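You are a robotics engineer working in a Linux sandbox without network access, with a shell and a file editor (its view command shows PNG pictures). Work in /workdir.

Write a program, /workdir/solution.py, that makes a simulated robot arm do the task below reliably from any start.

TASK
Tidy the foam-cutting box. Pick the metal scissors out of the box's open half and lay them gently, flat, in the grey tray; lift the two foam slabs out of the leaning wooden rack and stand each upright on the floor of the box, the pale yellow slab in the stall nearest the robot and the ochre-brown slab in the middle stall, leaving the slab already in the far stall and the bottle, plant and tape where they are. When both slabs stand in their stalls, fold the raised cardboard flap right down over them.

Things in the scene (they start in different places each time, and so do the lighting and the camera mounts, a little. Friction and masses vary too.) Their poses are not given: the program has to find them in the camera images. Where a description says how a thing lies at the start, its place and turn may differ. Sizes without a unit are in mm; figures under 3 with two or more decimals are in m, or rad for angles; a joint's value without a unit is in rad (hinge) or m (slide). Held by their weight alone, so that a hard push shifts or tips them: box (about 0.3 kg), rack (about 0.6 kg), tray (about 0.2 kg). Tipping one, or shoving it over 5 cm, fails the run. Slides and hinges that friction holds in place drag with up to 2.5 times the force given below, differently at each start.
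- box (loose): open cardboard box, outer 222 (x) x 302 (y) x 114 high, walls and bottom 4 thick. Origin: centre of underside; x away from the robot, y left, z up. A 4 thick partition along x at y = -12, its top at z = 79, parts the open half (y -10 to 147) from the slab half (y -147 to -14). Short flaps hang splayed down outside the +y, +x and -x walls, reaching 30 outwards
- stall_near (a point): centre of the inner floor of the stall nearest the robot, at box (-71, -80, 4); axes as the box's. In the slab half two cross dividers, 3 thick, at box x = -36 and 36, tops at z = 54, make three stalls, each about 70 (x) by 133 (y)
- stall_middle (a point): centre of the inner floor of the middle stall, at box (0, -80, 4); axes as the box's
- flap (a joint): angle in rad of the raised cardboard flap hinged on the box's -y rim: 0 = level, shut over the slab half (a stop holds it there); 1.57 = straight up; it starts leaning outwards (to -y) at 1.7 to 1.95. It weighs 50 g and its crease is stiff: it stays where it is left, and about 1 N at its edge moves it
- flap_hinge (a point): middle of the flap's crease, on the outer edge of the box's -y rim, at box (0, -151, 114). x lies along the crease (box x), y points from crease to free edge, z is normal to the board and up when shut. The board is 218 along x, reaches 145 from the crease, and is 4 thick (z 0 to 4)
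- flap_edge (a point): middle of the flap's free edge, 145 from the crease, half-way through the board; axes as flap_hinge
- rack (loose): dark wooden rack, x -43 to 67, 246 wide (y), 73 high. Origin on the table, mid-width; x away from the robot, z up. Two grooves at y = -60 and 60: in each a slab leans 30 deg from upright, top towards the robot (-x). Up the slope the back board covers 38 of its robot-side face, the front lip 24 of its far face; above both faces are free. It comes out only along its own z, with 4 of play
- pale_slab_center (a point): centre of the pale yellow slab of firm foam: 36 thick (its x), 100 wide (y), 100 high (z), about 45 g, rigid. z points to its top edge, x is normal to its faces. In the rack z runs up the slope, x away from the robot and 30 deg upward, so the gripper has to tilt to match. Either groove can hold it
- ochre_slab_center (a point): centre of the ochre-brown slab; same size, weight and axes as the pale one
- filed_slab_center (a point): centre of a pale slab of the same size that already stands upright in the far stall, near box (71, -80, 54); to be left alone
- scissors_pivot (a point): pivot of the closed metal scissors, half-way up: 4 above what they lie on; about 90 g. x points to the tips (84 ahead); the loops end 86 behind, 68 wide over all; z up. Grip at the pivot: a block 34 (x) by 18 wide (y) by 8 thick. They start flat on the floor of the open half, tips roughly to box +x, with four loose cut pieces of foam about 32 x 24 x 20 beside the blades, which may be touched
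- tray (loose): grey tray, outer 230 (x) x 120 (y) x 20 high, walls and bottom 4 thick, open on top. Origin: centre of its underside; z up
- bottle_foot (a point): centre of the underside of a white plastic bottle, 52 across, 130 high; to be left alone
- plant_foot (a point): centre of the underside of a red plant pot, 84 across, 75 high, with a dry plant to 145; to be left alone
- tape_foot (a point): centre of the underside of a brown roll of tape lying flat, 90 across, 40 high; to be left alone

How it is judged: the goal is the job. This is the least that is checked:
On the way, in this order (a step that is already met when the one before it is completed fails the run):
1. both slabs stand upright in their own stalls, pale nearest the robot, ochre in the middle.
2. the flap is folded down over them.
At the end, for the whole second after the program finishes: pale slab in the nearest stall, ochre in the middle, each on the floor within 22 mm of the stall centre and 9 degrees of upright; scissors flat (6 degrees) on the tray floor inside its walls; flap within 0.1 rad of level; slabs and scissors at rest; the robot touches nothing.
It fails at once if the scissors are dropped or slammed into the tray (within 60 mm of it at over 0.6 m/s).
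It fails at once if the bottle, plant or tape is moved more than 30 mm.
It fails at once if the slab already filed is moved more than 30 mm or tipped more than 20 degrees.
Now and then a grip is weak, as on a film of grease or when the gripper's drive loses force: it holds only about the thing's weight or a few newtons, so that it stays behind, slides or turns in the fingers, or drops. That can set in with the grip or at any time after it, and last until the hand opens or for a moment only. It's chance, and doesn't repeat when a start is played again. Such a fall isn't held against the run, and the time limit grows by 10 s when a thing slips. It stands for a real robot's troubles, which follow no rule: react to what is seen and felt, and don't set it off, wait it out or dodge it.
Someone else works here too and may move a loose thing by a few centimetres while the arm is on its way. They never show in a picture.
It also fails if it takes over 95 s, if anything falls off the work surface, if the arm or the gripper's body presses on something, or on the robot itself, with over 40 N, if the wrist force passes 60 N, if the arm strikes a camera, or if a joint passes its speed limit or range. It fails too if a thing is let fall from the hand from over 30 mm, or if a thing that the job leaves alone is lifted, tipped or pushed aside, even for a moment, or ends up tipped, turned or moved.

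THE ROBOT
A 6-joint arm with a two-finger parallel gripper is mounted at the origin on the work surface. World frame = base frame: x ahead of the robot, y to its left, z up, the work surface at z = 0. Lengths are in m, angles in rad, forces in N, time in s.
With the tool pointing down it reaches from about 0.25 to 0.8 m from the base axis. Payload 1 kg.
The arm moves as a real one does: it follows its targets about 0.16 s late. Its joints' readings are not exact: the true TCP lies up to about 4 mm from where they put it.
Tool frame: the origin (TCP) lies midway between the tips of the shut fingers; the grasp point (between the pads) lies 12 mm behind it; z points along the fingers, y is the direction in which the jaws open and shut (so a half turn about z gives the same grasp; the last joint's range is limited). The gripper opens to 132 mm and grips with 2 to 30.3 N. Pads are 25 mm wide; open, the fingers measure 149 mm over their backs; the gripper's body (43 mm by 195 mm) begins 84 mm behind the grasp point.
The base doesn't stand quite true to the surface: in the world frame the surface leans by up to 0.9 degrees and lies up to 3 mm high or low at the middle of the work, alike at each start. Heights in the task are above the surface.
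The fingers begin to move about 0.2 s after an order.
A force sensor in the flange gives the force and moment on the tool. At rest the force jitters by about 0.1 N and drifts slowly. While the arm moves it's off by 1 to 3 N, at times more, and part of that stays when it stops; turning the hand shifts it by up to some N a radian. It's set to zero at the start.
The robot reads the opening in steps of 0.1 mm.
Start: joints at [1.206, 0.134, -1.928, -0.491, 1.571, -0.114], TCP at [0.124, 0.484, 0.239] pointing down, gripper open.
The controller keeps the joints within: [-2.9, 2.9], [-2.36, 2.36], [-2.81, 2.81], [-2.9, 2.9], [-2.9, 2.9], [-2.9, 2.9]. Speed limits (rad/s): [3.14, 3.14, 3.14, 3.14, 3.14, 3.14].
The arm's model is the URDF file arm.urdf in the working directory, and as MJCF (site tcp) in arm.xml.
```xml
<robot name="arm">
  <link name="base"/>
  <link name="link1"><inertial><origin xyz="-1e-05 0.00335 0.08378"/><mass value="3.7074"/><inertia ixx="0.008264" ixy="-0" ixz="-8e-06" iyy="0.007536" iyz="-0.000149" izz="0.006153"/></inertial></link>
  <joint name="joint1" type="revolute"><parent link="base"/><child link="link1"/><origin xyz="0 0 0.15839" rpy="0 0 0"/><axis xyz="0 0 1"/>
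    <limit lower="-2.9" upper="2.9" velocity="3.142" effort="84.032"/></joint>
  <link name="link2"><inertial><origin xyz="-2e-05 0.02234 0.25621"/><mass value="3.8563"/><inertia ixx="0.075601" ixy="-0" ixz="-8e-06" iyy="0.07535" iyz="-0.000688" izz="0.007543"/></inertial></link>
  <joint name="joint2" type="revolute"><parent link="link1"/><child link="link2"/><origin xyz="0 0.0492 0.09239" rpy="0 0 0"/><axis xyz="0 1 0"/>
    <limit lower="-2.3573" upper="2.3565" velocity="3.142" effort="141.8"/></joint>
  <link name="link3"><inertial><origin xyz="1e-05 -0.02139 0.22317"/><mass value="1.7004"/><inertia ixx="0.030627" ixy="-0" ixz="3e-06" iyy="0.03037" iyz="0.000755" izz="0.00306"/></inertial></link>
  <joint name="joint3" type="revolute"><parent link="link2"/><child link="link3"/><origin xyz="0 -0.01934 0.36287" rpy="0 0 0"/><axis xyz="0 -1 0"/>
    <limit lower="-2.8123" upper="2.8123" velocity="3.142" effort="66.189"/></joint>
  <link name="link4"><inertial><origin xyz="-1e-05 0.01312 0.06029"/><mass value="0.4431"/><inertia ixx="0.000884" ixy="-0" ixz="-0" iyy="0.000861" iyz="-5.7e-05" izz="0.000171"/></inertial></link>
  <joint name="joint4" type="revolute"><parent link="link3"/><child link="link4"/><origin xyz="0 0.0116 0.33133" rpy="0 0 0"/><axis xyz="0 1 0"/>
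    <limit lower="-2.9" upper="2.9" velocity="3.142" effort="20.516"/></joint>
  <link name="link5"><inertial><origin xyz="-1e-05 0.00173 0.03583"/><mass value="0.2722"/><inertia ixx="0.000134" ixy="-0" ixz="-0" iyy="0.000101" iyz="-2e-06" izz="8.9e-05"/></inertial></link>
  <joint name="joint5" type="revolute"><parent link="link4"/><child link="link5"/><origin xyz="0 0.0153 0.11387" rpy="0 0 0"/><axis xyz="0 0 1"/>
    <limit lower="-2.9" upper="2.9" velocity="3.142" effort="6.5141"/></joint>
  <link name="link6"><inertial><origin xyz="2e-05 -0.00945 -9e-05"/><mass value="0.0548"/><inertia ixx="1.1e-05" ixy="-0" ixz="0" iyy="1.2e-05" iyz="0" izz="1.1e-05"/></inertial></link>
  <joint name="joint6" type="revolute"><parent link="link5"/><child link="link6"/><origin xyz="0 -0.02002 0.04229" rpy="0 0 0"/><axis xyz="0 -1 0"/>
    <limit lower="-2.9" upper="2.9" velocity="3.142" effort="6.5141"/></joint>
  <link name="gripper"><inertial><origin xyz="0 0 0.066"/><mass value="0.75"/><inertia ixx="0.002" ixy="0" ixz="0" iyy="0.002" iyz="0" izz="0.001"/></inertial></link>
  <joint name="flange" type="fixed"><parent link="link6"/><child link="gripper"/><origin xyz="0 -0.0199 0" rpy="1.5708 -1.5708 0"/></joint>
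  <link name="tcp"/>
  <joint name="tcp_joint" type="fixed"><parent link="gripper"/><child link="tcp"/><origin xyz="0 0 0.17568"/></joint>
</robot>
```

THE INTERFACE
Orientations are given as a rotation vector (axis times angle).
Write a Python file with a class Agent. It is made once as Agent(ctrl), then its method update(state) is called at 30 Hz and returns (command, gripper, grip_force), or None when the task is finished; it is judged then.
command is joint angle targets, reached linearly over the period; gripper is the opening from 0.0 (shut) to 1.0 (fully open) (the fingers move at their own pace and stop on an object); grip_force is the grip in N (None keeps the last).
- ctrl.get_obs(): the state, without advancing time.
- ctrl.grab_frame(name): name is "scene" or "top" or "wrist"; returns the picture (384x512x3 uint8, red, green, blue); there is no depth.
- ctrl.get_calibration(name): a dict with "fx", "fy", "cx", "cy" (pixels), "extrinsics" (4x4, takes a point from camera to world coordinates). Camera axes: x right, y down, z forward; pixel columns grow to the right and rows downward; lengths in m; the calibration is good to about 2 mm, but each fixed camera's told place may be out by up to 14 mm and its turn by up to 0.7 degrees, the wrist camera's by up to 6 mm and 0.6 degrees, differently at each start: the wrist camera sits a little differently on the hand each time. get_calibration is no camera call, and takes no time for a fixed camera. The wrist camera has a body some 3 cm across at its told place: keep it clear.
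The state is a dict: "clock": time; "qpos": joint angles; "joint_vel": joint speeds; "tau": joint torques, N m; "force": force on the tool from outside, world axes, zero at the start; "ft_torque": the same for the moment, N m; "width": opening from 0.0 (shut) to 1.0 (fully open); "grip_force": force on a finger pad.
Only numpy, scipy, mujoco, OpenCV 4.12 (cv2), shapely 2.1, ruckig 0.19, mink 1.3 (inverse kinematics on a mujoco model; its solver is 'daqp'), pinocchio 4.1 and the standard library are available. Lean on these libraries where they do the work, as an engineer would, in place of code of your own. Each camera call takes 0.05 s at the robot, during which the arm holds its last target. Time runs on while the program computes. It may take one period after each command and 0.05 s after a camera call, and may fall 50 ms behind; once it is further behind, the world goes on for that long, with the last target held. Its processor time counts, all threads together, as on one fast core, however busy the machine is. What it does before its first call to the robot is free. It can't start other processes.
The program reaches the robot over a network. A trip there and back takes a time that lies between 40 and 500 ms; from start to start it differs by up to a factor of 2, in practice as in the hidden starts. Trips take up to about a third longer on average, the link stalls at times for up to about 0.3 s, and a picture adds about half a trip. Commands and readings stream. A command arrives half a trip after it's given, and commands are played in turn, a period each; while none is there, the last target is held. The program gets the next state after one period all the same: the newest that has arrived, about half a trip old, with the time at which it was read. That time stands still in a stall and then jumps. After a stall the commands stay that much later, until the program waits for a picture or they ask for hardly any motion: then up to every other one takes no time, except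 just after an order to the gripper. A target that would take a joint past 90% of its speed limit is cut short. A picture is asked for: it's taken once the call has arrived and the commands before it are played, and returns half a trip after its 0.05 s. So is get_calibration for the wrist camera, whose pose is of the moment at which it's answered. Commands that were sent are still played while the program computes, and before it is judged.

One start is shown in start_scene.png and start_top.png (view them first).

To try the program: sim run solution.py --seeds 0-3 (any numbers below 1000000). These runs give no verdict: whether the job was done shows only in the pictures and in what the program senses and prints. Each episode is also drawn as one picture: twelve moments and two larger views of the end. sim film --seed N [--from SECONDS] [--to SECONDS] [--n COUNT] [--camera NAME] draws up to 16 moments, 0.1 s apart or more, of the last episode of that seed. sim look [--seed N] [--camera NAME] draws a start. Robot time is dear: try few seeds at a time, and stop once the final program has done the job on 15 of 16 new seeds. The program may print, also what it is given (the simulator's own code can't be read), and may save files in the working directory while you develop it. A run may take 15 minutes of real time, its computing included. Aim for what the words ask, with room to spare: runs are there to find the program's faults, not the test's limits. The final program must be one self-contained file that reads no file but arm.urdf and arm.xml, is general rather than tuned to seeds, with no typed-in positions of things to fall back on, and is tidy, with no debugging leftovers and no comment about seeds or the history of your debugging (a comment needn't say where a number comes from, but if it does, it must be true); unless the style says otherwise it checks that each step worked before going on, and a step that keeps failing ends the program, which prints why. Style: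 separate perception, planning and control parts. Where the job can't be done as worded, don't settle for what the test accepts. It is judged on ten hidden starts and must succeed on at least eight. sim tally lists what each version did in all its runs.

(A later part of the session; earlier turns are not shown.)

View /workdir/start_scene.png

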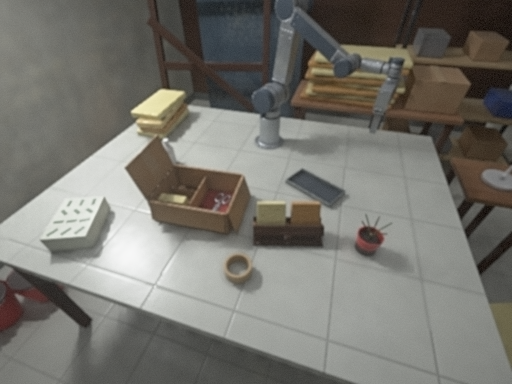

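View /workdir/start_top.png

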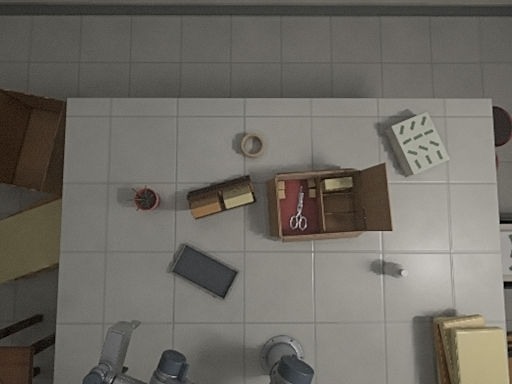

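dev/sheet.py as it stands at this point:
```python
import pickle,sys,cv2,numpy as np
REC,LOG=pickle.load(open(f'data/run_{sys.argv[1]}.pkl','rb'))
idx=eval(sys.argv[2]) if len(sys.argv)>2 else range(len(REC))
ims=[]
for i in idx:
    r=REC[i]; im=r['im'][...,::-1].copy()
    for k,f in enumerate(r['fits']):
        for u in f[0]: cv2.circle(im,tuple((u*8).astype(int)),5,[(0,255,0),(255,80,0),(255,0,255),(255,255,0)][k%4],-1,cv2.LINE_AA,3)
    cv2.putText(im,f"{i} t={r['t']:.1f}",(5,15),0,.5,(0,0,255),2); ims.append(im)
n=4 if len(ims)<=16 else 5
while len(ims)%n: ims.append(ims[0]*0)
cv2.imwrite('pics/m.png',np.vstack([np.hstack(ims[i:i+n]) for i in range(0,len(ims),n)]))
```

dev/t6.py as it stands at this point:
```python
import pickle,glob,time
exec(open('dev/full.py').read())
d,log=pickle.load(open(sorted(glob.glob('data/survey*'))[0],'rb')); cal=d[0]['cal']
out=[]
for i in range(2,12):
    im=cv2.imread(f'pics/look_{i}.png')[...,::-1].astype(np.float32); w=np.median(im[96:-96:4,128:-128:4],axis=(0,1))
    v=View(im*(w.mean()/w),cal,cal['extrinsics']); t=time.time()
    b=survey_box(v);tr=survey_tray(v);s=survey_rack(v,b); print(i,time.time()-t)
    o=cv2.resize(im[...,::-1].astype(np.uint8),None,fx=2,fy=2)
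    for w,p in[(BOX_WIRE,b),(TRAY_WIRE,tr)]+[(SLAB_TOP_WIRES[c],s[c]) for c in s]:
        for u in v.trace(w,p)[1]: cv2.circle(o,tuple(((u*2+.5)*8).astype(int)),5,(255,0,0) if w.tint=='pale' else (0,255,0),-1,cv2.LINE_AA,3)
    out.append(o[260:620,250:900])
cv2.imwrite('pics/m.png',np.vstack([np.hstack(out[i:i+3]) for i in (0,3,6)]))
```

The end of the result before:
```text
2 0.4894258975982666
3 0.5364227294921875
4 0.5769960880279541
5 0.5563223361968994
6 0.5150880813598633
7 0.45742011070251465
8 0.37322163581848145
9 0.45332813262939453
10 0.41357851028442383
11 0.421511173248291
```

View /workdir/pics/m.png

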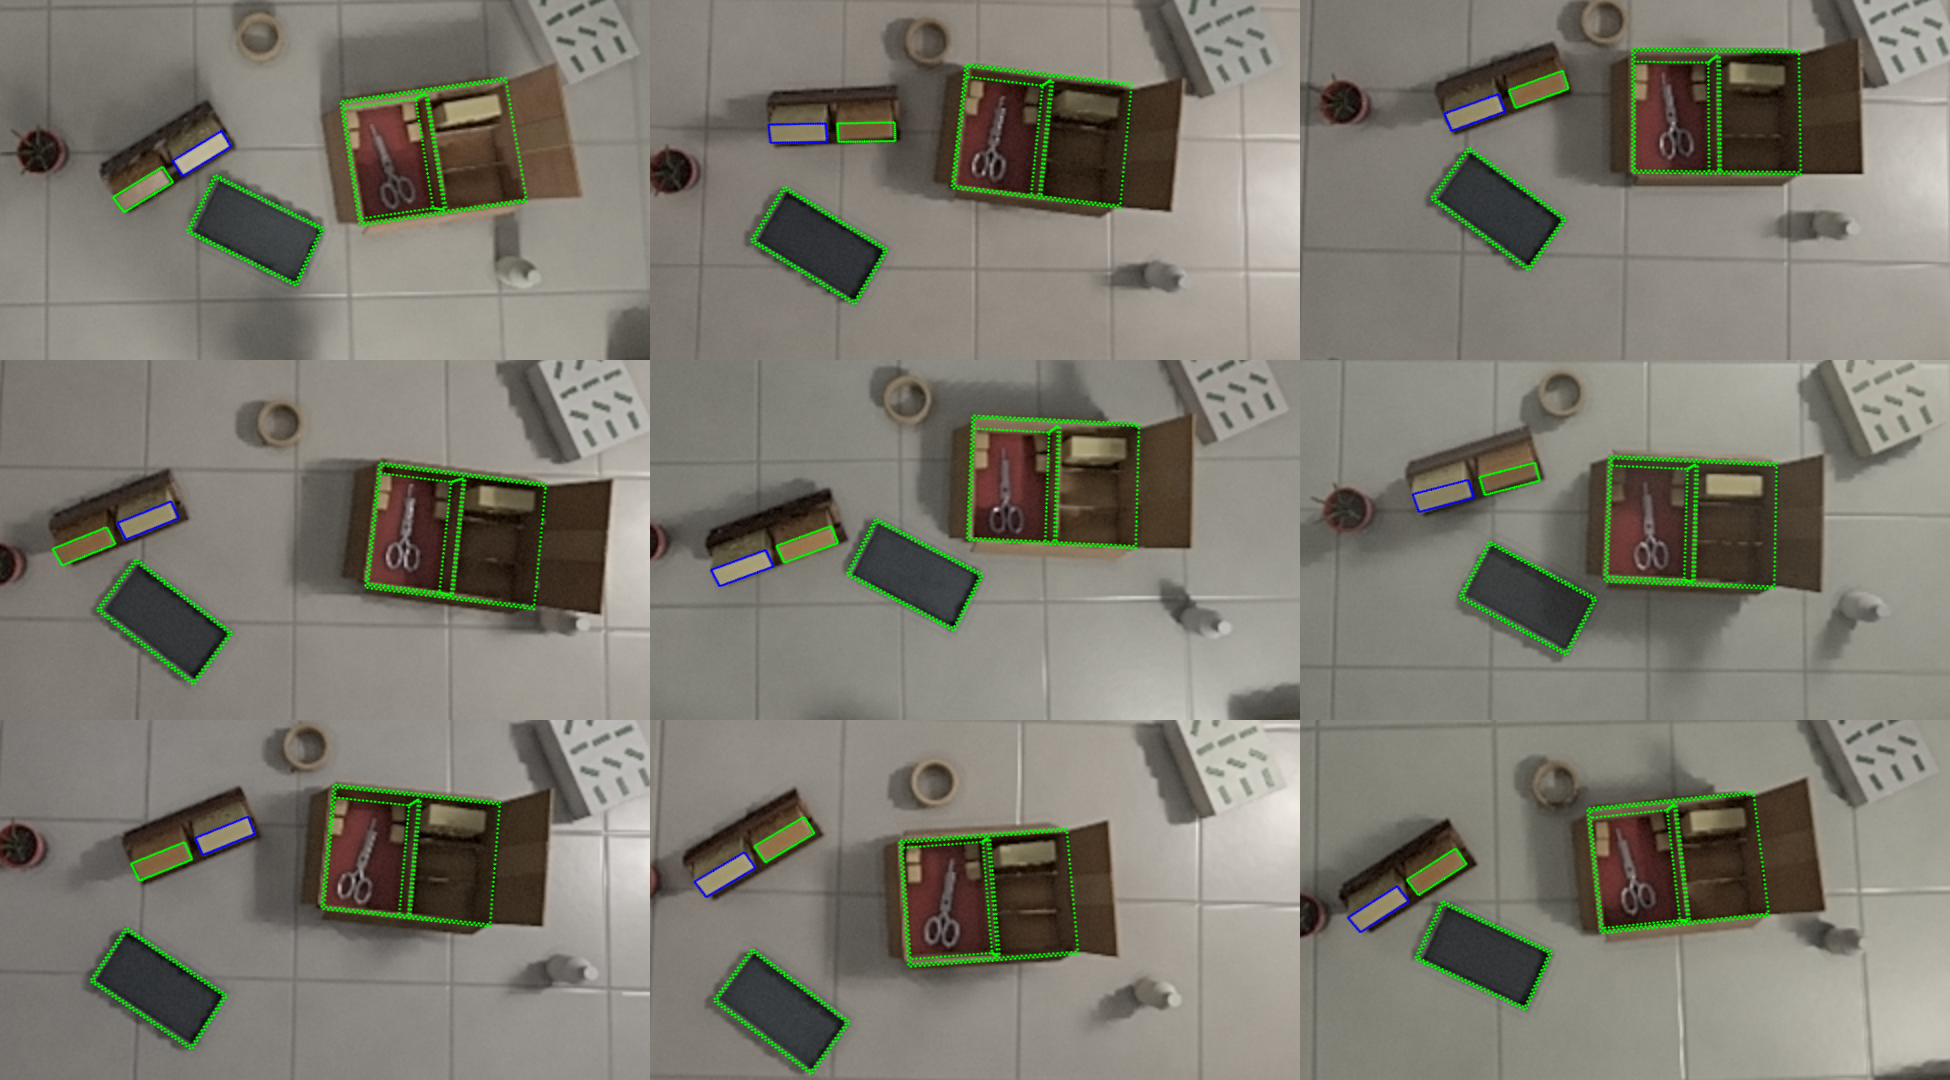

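```bash
cd /workdir; sim run dev/dbg.py --seeds 0-1 | cut -c1-220
```

```text
seed 0: ran (62.48 s, 2.84 s of it while the program computed)
  peaks (forces smoothed over 0.04 s; joint_speed as a share of its limit): {'wrist_N': 19.55, 'joint_speed': 0.6}
  printed:
    id 16371891
       fit box e0.66 c1.00 [ 514.6 -184.6    2.3] [ 0.2  0.3 -7.7]
       fit scissors e0.77 c0.71 [ 513.1 -112.7   10.4] [ 0.2  0.3 -5.5]
       lean 9 0 0
       fit box e0.73 c1.00 [ 514.1 -185.5    3.1] [ 0.1  0.5 -7.7]
       fit scissors e0.67 c0.63 [ 511.8 -113.6   11.2] [ 0.1  0.5 -5.4]
       lean 9 0 0
       in box [-12.   71.    7.9] 2.3 expect 10.7
       touch 9.1 6.7 11.3 27.9
       width 0.017562610015174507 30.355306467990886
       fit tray e0.69 c0.62 [279.4 324.7   1. ] [ 0.   0.  54.8]
       fit tray e0.70 c0.62 [283.8 322.    1.6] [-0.   0.1 55. ]
       width 0.017562610015174507 29.568926452411688 expect 0.005621896847587929
       touch 11.9 9.6 5.3 17.6
       fit tray e0.77 c0.64 [283.6 322.4   2.6] [-0.1  0.2 54.9]
       fit scissors e0.71 c0.66 [284.6 322.5  10.6] [-0.1  0.2 54.6]
     18.1 s  the scissors: done
       fit pale slab in the rack e0.90 c0.97 [465.4 416.2  79.5] [ 11.3 -28.6  43. ]
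       fit pale slab in the rack e0.87 c0.96 [464.4 419.2  79. ] [ 11.3 -28.6  43.1]
       width 0.03602257966616085 15.949831902980804
       fit pale slab in the hand e0.76 c0.98 [ 433.5 -255.2  218.9] [ 0.4  0.4 -7.6]
       held [ 0.1 -0.4  1.8] [ 0.3 -0.  -0. ]
       fit box e0.74 c0.99 [ 514.9 -185.8    4.3] [-0.  -0.1 -7.8]
       fit pale slab in the hand e0.70 c0.98 [ 433.8 -255.9  185.8] [ 0.2 -0.1 -7.8]
       held [-0.  -0.2  2. ] [ 0.3  0.  -0. ]
       fit box e0.67 c1.00 [ 510.7 -184.7    5.3] [ 0.1 -0.  -8. ]
       expect 0.06714246029136237
       touch 65.9 61.6 6.9 36.0
       fit box e0.61 c0.96 [ 507.9 -185.     3.4] [ 0.3 -0.1 -9.3]
       fit pale slab in its stall e0.89 c1.00 [ 424.2 -253.7   56.9] [ 0.3 -0.1 -9.4]
       off [-0.5 -1.1  0.1]
     35.0 s  the pale slab: done
       fit ochre slab in the rack e0.82 c0.96 [542.5 337.5  79.8] [ 11.3 -28.6  42.9]
       fit ochre slab in the rack e0.71 c0.86 [544.6 336.8  79.4] [ 11.3 -28.6  43. ]
       width 0.03602257966616085 15.950770676136017
       fit ochre slab in the hand e0.58 c0.64 [ 497.8 -246.1  216. ] [11.5 -1.  -9.2]
       held [ 0.3 18.  -1.1] [11.3  0.  -0. ]
       fit box e0.74 c1.00 [ 510.9 -185.9    2.4] [-0.1  0.2 -9.1]
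       fit ochre slab in the hand e0.59 c0.63 [ 499.4 -259.2  173.2] [-3.6  0.5 -9.1]
       held [-0.1  6.  -8.8] [-3.5  0.   0. ]
       fit box e0.77 c1.00 [ 511.1 -185.5    2.4] [-0.2  0.2 -9.1]
       expect 0.06466620577694218
       touch 66.3 63.5 6.6 36.0
       fit box e0.79 c0.97 [ 511.1 -185.5    3.1] [-0.   0.3 -9.1]
       fit ochre slab in its stall e0.81 c0.69 [ 500.  -264.6   57.5] [-0.   0.3 -9.3]
       off [1.3 0.1 0.4]
     50.7 s  the ochre slab: done
       fit box e0.64 c1.00 [ 511.5 -183.     3.3] [ 0.3  0.1 -9.3]
       flap 1.755 0.57
       expect 0.1211830735408243
       touch 120.5 116.9 9.6 0.5
       fit box e0.62 c1.00 [ 510.3 -183.5    3.5] [ 0.3  0.2 -9.4]
       flap -0.03 0.59
     61.0 s  the flap: done
seed 1: ran (62.19 s, 3.17 s of it while the program computed)
  peaks (forces smoothed over 0.04 s; joint_speed as a share of its limit): {'wrist_N': 22.15, 'joint_speed': 0.55}
  printed:
    id 16371584
       fit box e0.69 c1.00 [ 553.9 -215.7    1.9] [-0.1  0.6  7.2]
       fit scissors e0.63 c0.54 [ 536.  -149.7    9.9] [-0.2  0.6 18.3]
       lean 9 0 0
       fit box e0.69 c1.00 [ 554.3 -216.1    2.3] [-0.2  0.5  7.3]
       fit scissors e0.56 c0.50 [ 536.9 -150.5   10.1] [-0.2  0.4 18.8]
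       lean 9 0 0
       in box [-9.  67.3  7.9] 11.5 expect 9.6
       touch 8.9 6.0 13.3 27.9
       width 0.017690804248861915 30.772707121132044
       fit tray e0.70 c0.49 [4.160e+02 1.093e+02 4.000e-01] [-0.   0.  62.7]
       fit tray e0.63 c0.54 [416.4 108.7   1.6] [-0.   0.1 62.6]
       width 0.017690804248861915 29.4547744520969 expect 0.00559039828618129
       touch 11.3 8.8 6.4 17.7
       fit tray e0.72 c0.52 [414.6 105.6   2.2] [-0.1  0.1 62.7]
       fit scissors e0.62 c0.55 [416.  107.9  10.2] [-0.1  0.1 60.9]
     18.1 s  the scissors: done
       fit pale slab in the rack e0.80 c1.00 [581.  216.2  78.6] [  9.  -29.   30.3]
       fit pale slab in the rack e0.82 c1.00 [582.2 216.4  78.4] [  9.1 -29.   29.8]
       width 0.036150773899848256 15.86776614189148
       fit pale slab in the hand e0.82 c1.00 [ 494.9 -303.2  215.2] [-0.1  0.5  7.3]
       held [ 0.5  0.3 -1.8] [ 0.1 -0.  -0. ]
       fit box e0.60 c1.00 [ 554.2 -215.     4.1] [-0.  -0.2  7.4]
       fit pale slab in the hand e0.83 c0.99 [ 494.7 -303.5  181.3] [-0.  -0.2  7.4]
       held [ 0.5  0.2 -2.1] [ 0.1  0.  -0. ]
       fit box e0.61 c1.00 [ 553.7 -214.9    4.5] [-0.1 -0.   7.2]
       expect 0.06657066604570956
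       touch 64.7 61.8 6.3 36.0
       fit box e0.72 c1.00 [ 554.7 -214.9    2.5] [0.1 0.3 7. ]
       fit pale slab in its stall e0.94 c1.00 [ 492.2 -304.2   56.8] [0.1 0.3 7.2]
       off [-2.1 -1.  -0. ]
     33.7 s  the pale slab: done
       fit ochre slab in the rack e0.76 c0.87 [515.8 326.1  78.6] [  7.6 -29.4  29.6]
       fit ochre slab in the rack e0.82 c0.79 [519.5 322.7  78. ] [  7.6 -29.4  29.9]
       width 0.036150773899848256 15.904362997971475
       fit ochre slab in the hand e0.76 c0.38 [ 564.8 -294.   216.4] [0.2 0.3 7. ]
       held [ 0.4  0.2 -0.8] [ 0.1 -0.   0. ]
       fit box e0.72 c1.00 [ 554.6 -214.9    1.9] [-0.2  0.3  6.9]
       fit ochre slab in the hand e0.79 c0.20 [ 564.8 -294.4  180.9] [0.2 0.2 6.9]
       held [ 0.5  0.5 -0.6] [ 0.3 -0.  -0. ]
       fit box e0.75 c1.00 [ 554.3 -214.8    1.8] [-0.3  0.3  7. ]
       expect 0.0641380631834514
       touch 63.2 59.8 8.1 36.2
       fit box e0.72 c1.00 [ 555.2 -214.3    3.6] [-0.   0.3  6.8]
       fit ochre slab in its stall e0.78 c0.87 [ 565.5 -293.9   57.2] [-0.   0.3  7.3]
       off [ 0.4 -0.2 -0.4]
     50.2 s  the ochre slab: done
       fit box e0.70 c1.00 [ 553.7 -214.1    2.4] [-0.3  0.5  6.9]
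       flap 1.725 0.55
       expect 0.12051161560494668
       touch 120.1 116.3 8.6 0.5
       fit box e0.64 c1.00 [ 552.7 -214.4    2.3] [-0.2  0.3  6.7]
       flap -0.015 0.69
     60.7 s  the flap: done
seed 0 drawn, picture: /workdir/pics/film_9_0.png
seed 1 drawn, picture: /workdir/pics/film_9_1.png
2 run
```

```bash
cd /workdir; python dev/sheet.py 16371891 'range(1,20)' || python dev/sheet.py 16371891
```

View /workdir/pics/m.png

View /workdir/pics/film_9_0.png

```text
Traceback (most recent call last):
  File "/workdir/dev/sheet.py", line 6, in <module>
    r=REC[i]; im=r['im'][...,::-1].copy()
      ~~~^^^
IndexError: list index out of range
```

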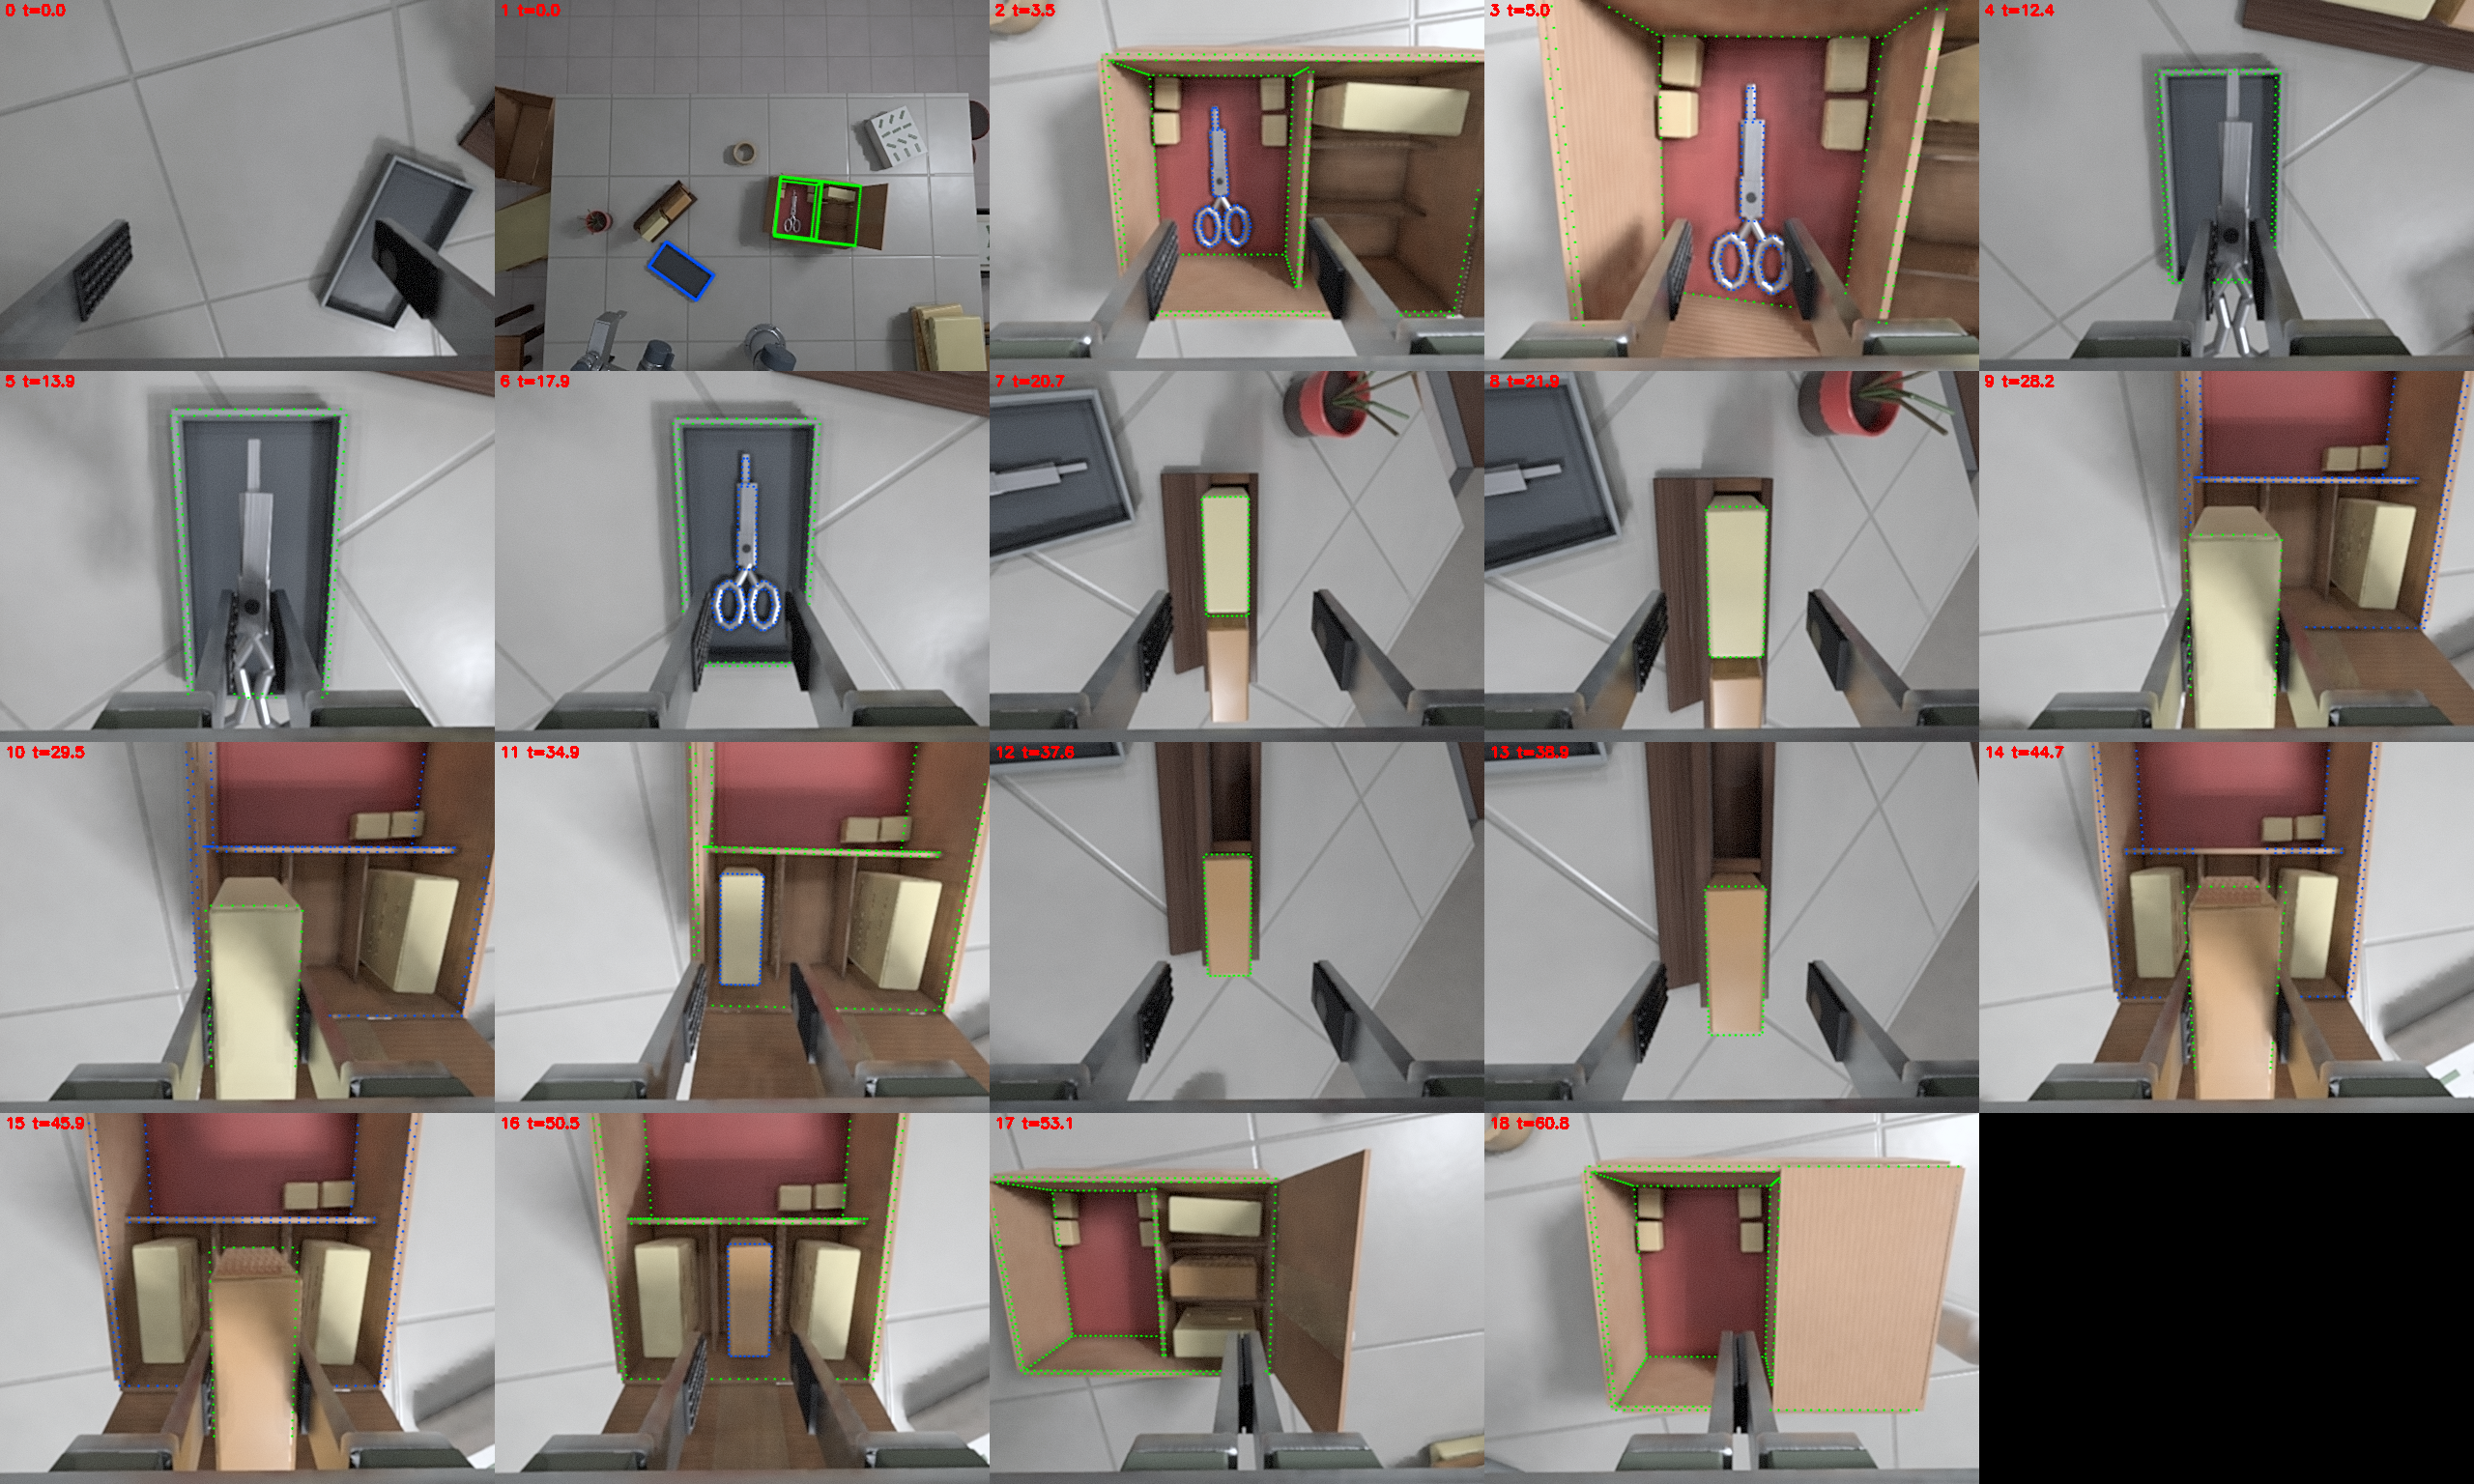

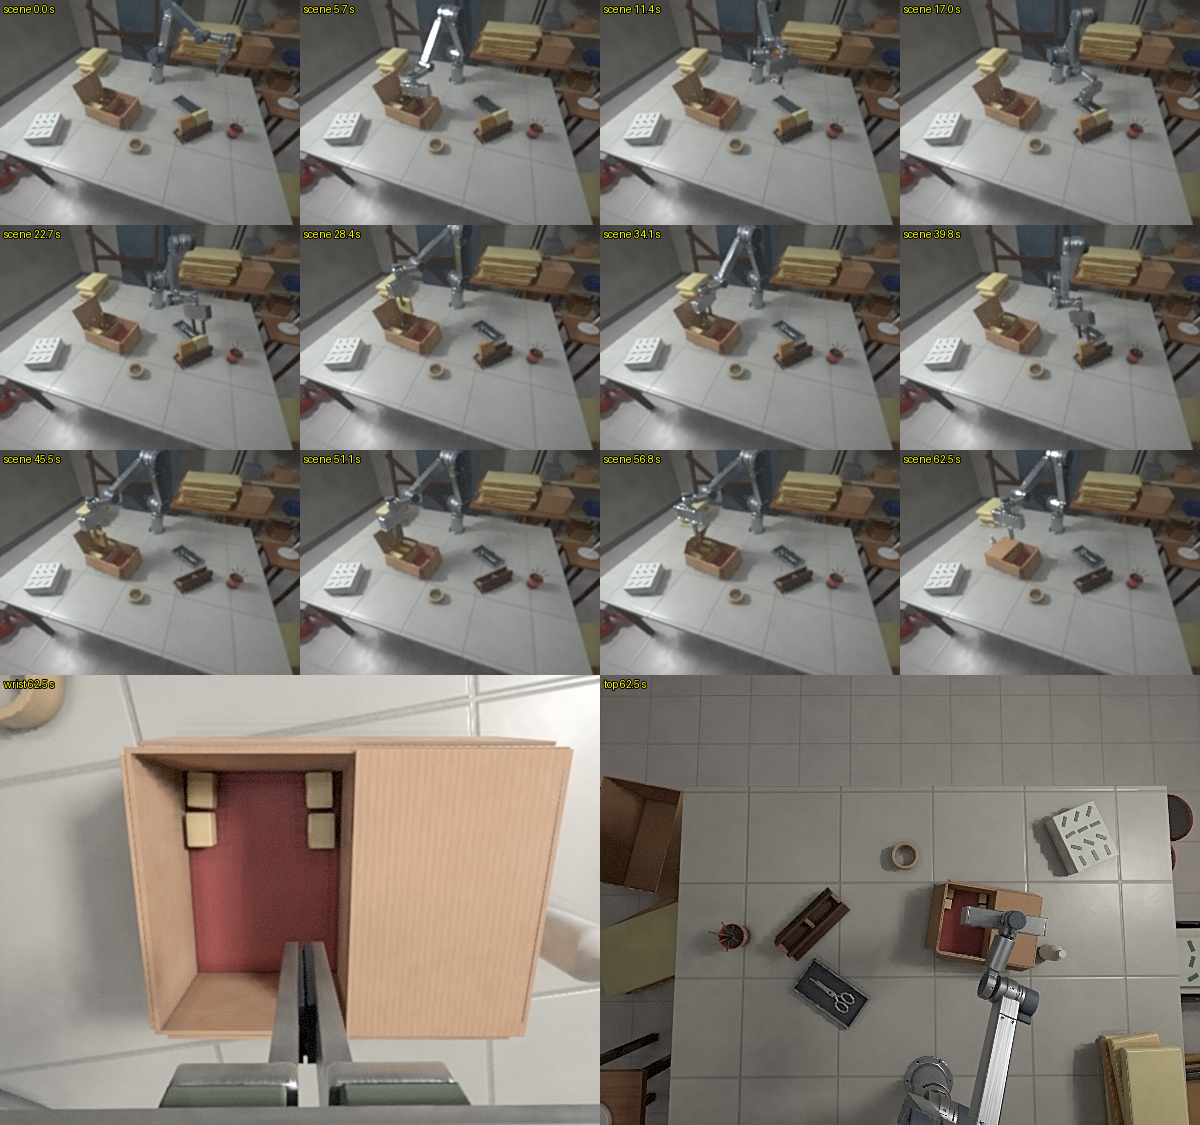

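```bash
cd /workdir; cat > dev/lib.py <<'E'
import pickle,glob,time
exec(open('dev/full.py').read())
np.set_printoptions(precision=2,suppress=True,linewidth=150)
def load(i): return pickle.load(open(f'data/run_{i}.pkl','rb'))
def V(r): return View(r['im'],r['cal'],r['pose'],r['screens'])
def draw(view,items,s=2):
    im=cv2.resize(view.rgb.astype(np.uint8)[...,::-1],None,fx=s,fy=s,interpolation=cv2.INTER_CUBIC)
    for w,p in items:
        for u in view.trace(w,p)[1]: cv2.circle(im,tuple((((u+.5)*s-.5)*8).astype(int)),8,(0,255,0),-1,cv2.LINE_AA,3)
    return im
E
cat > dev/t7.py <<'E'
exec(open('dev/lib.py').read())
R,L=load(16371891)
v=V(R[10]); g=R[9]['fits'][1][2]
f=Fit(v,BOX_WIRE,refine(v,BOX_WIRE,g,ON_SURFACE));print(f.pose[:3,3]*1e3,f.edges,f.contrast)
a=draw(v,[(BOX_WIRE,f.pose)],3)[:,500:]
v=V(R[15]);b=draw(v,[(BOX_WIRE,R[15]['fits'][1][2])],3)[:,250:1300]
cv2.imwrite('pics/m.png',np.hstack([a,b]))
E
python dev/t7.py
```

View /workdir/pics/m.png

```text
[ 514.77 -185.89    4.65] 0.6320272947973308 1.0
```

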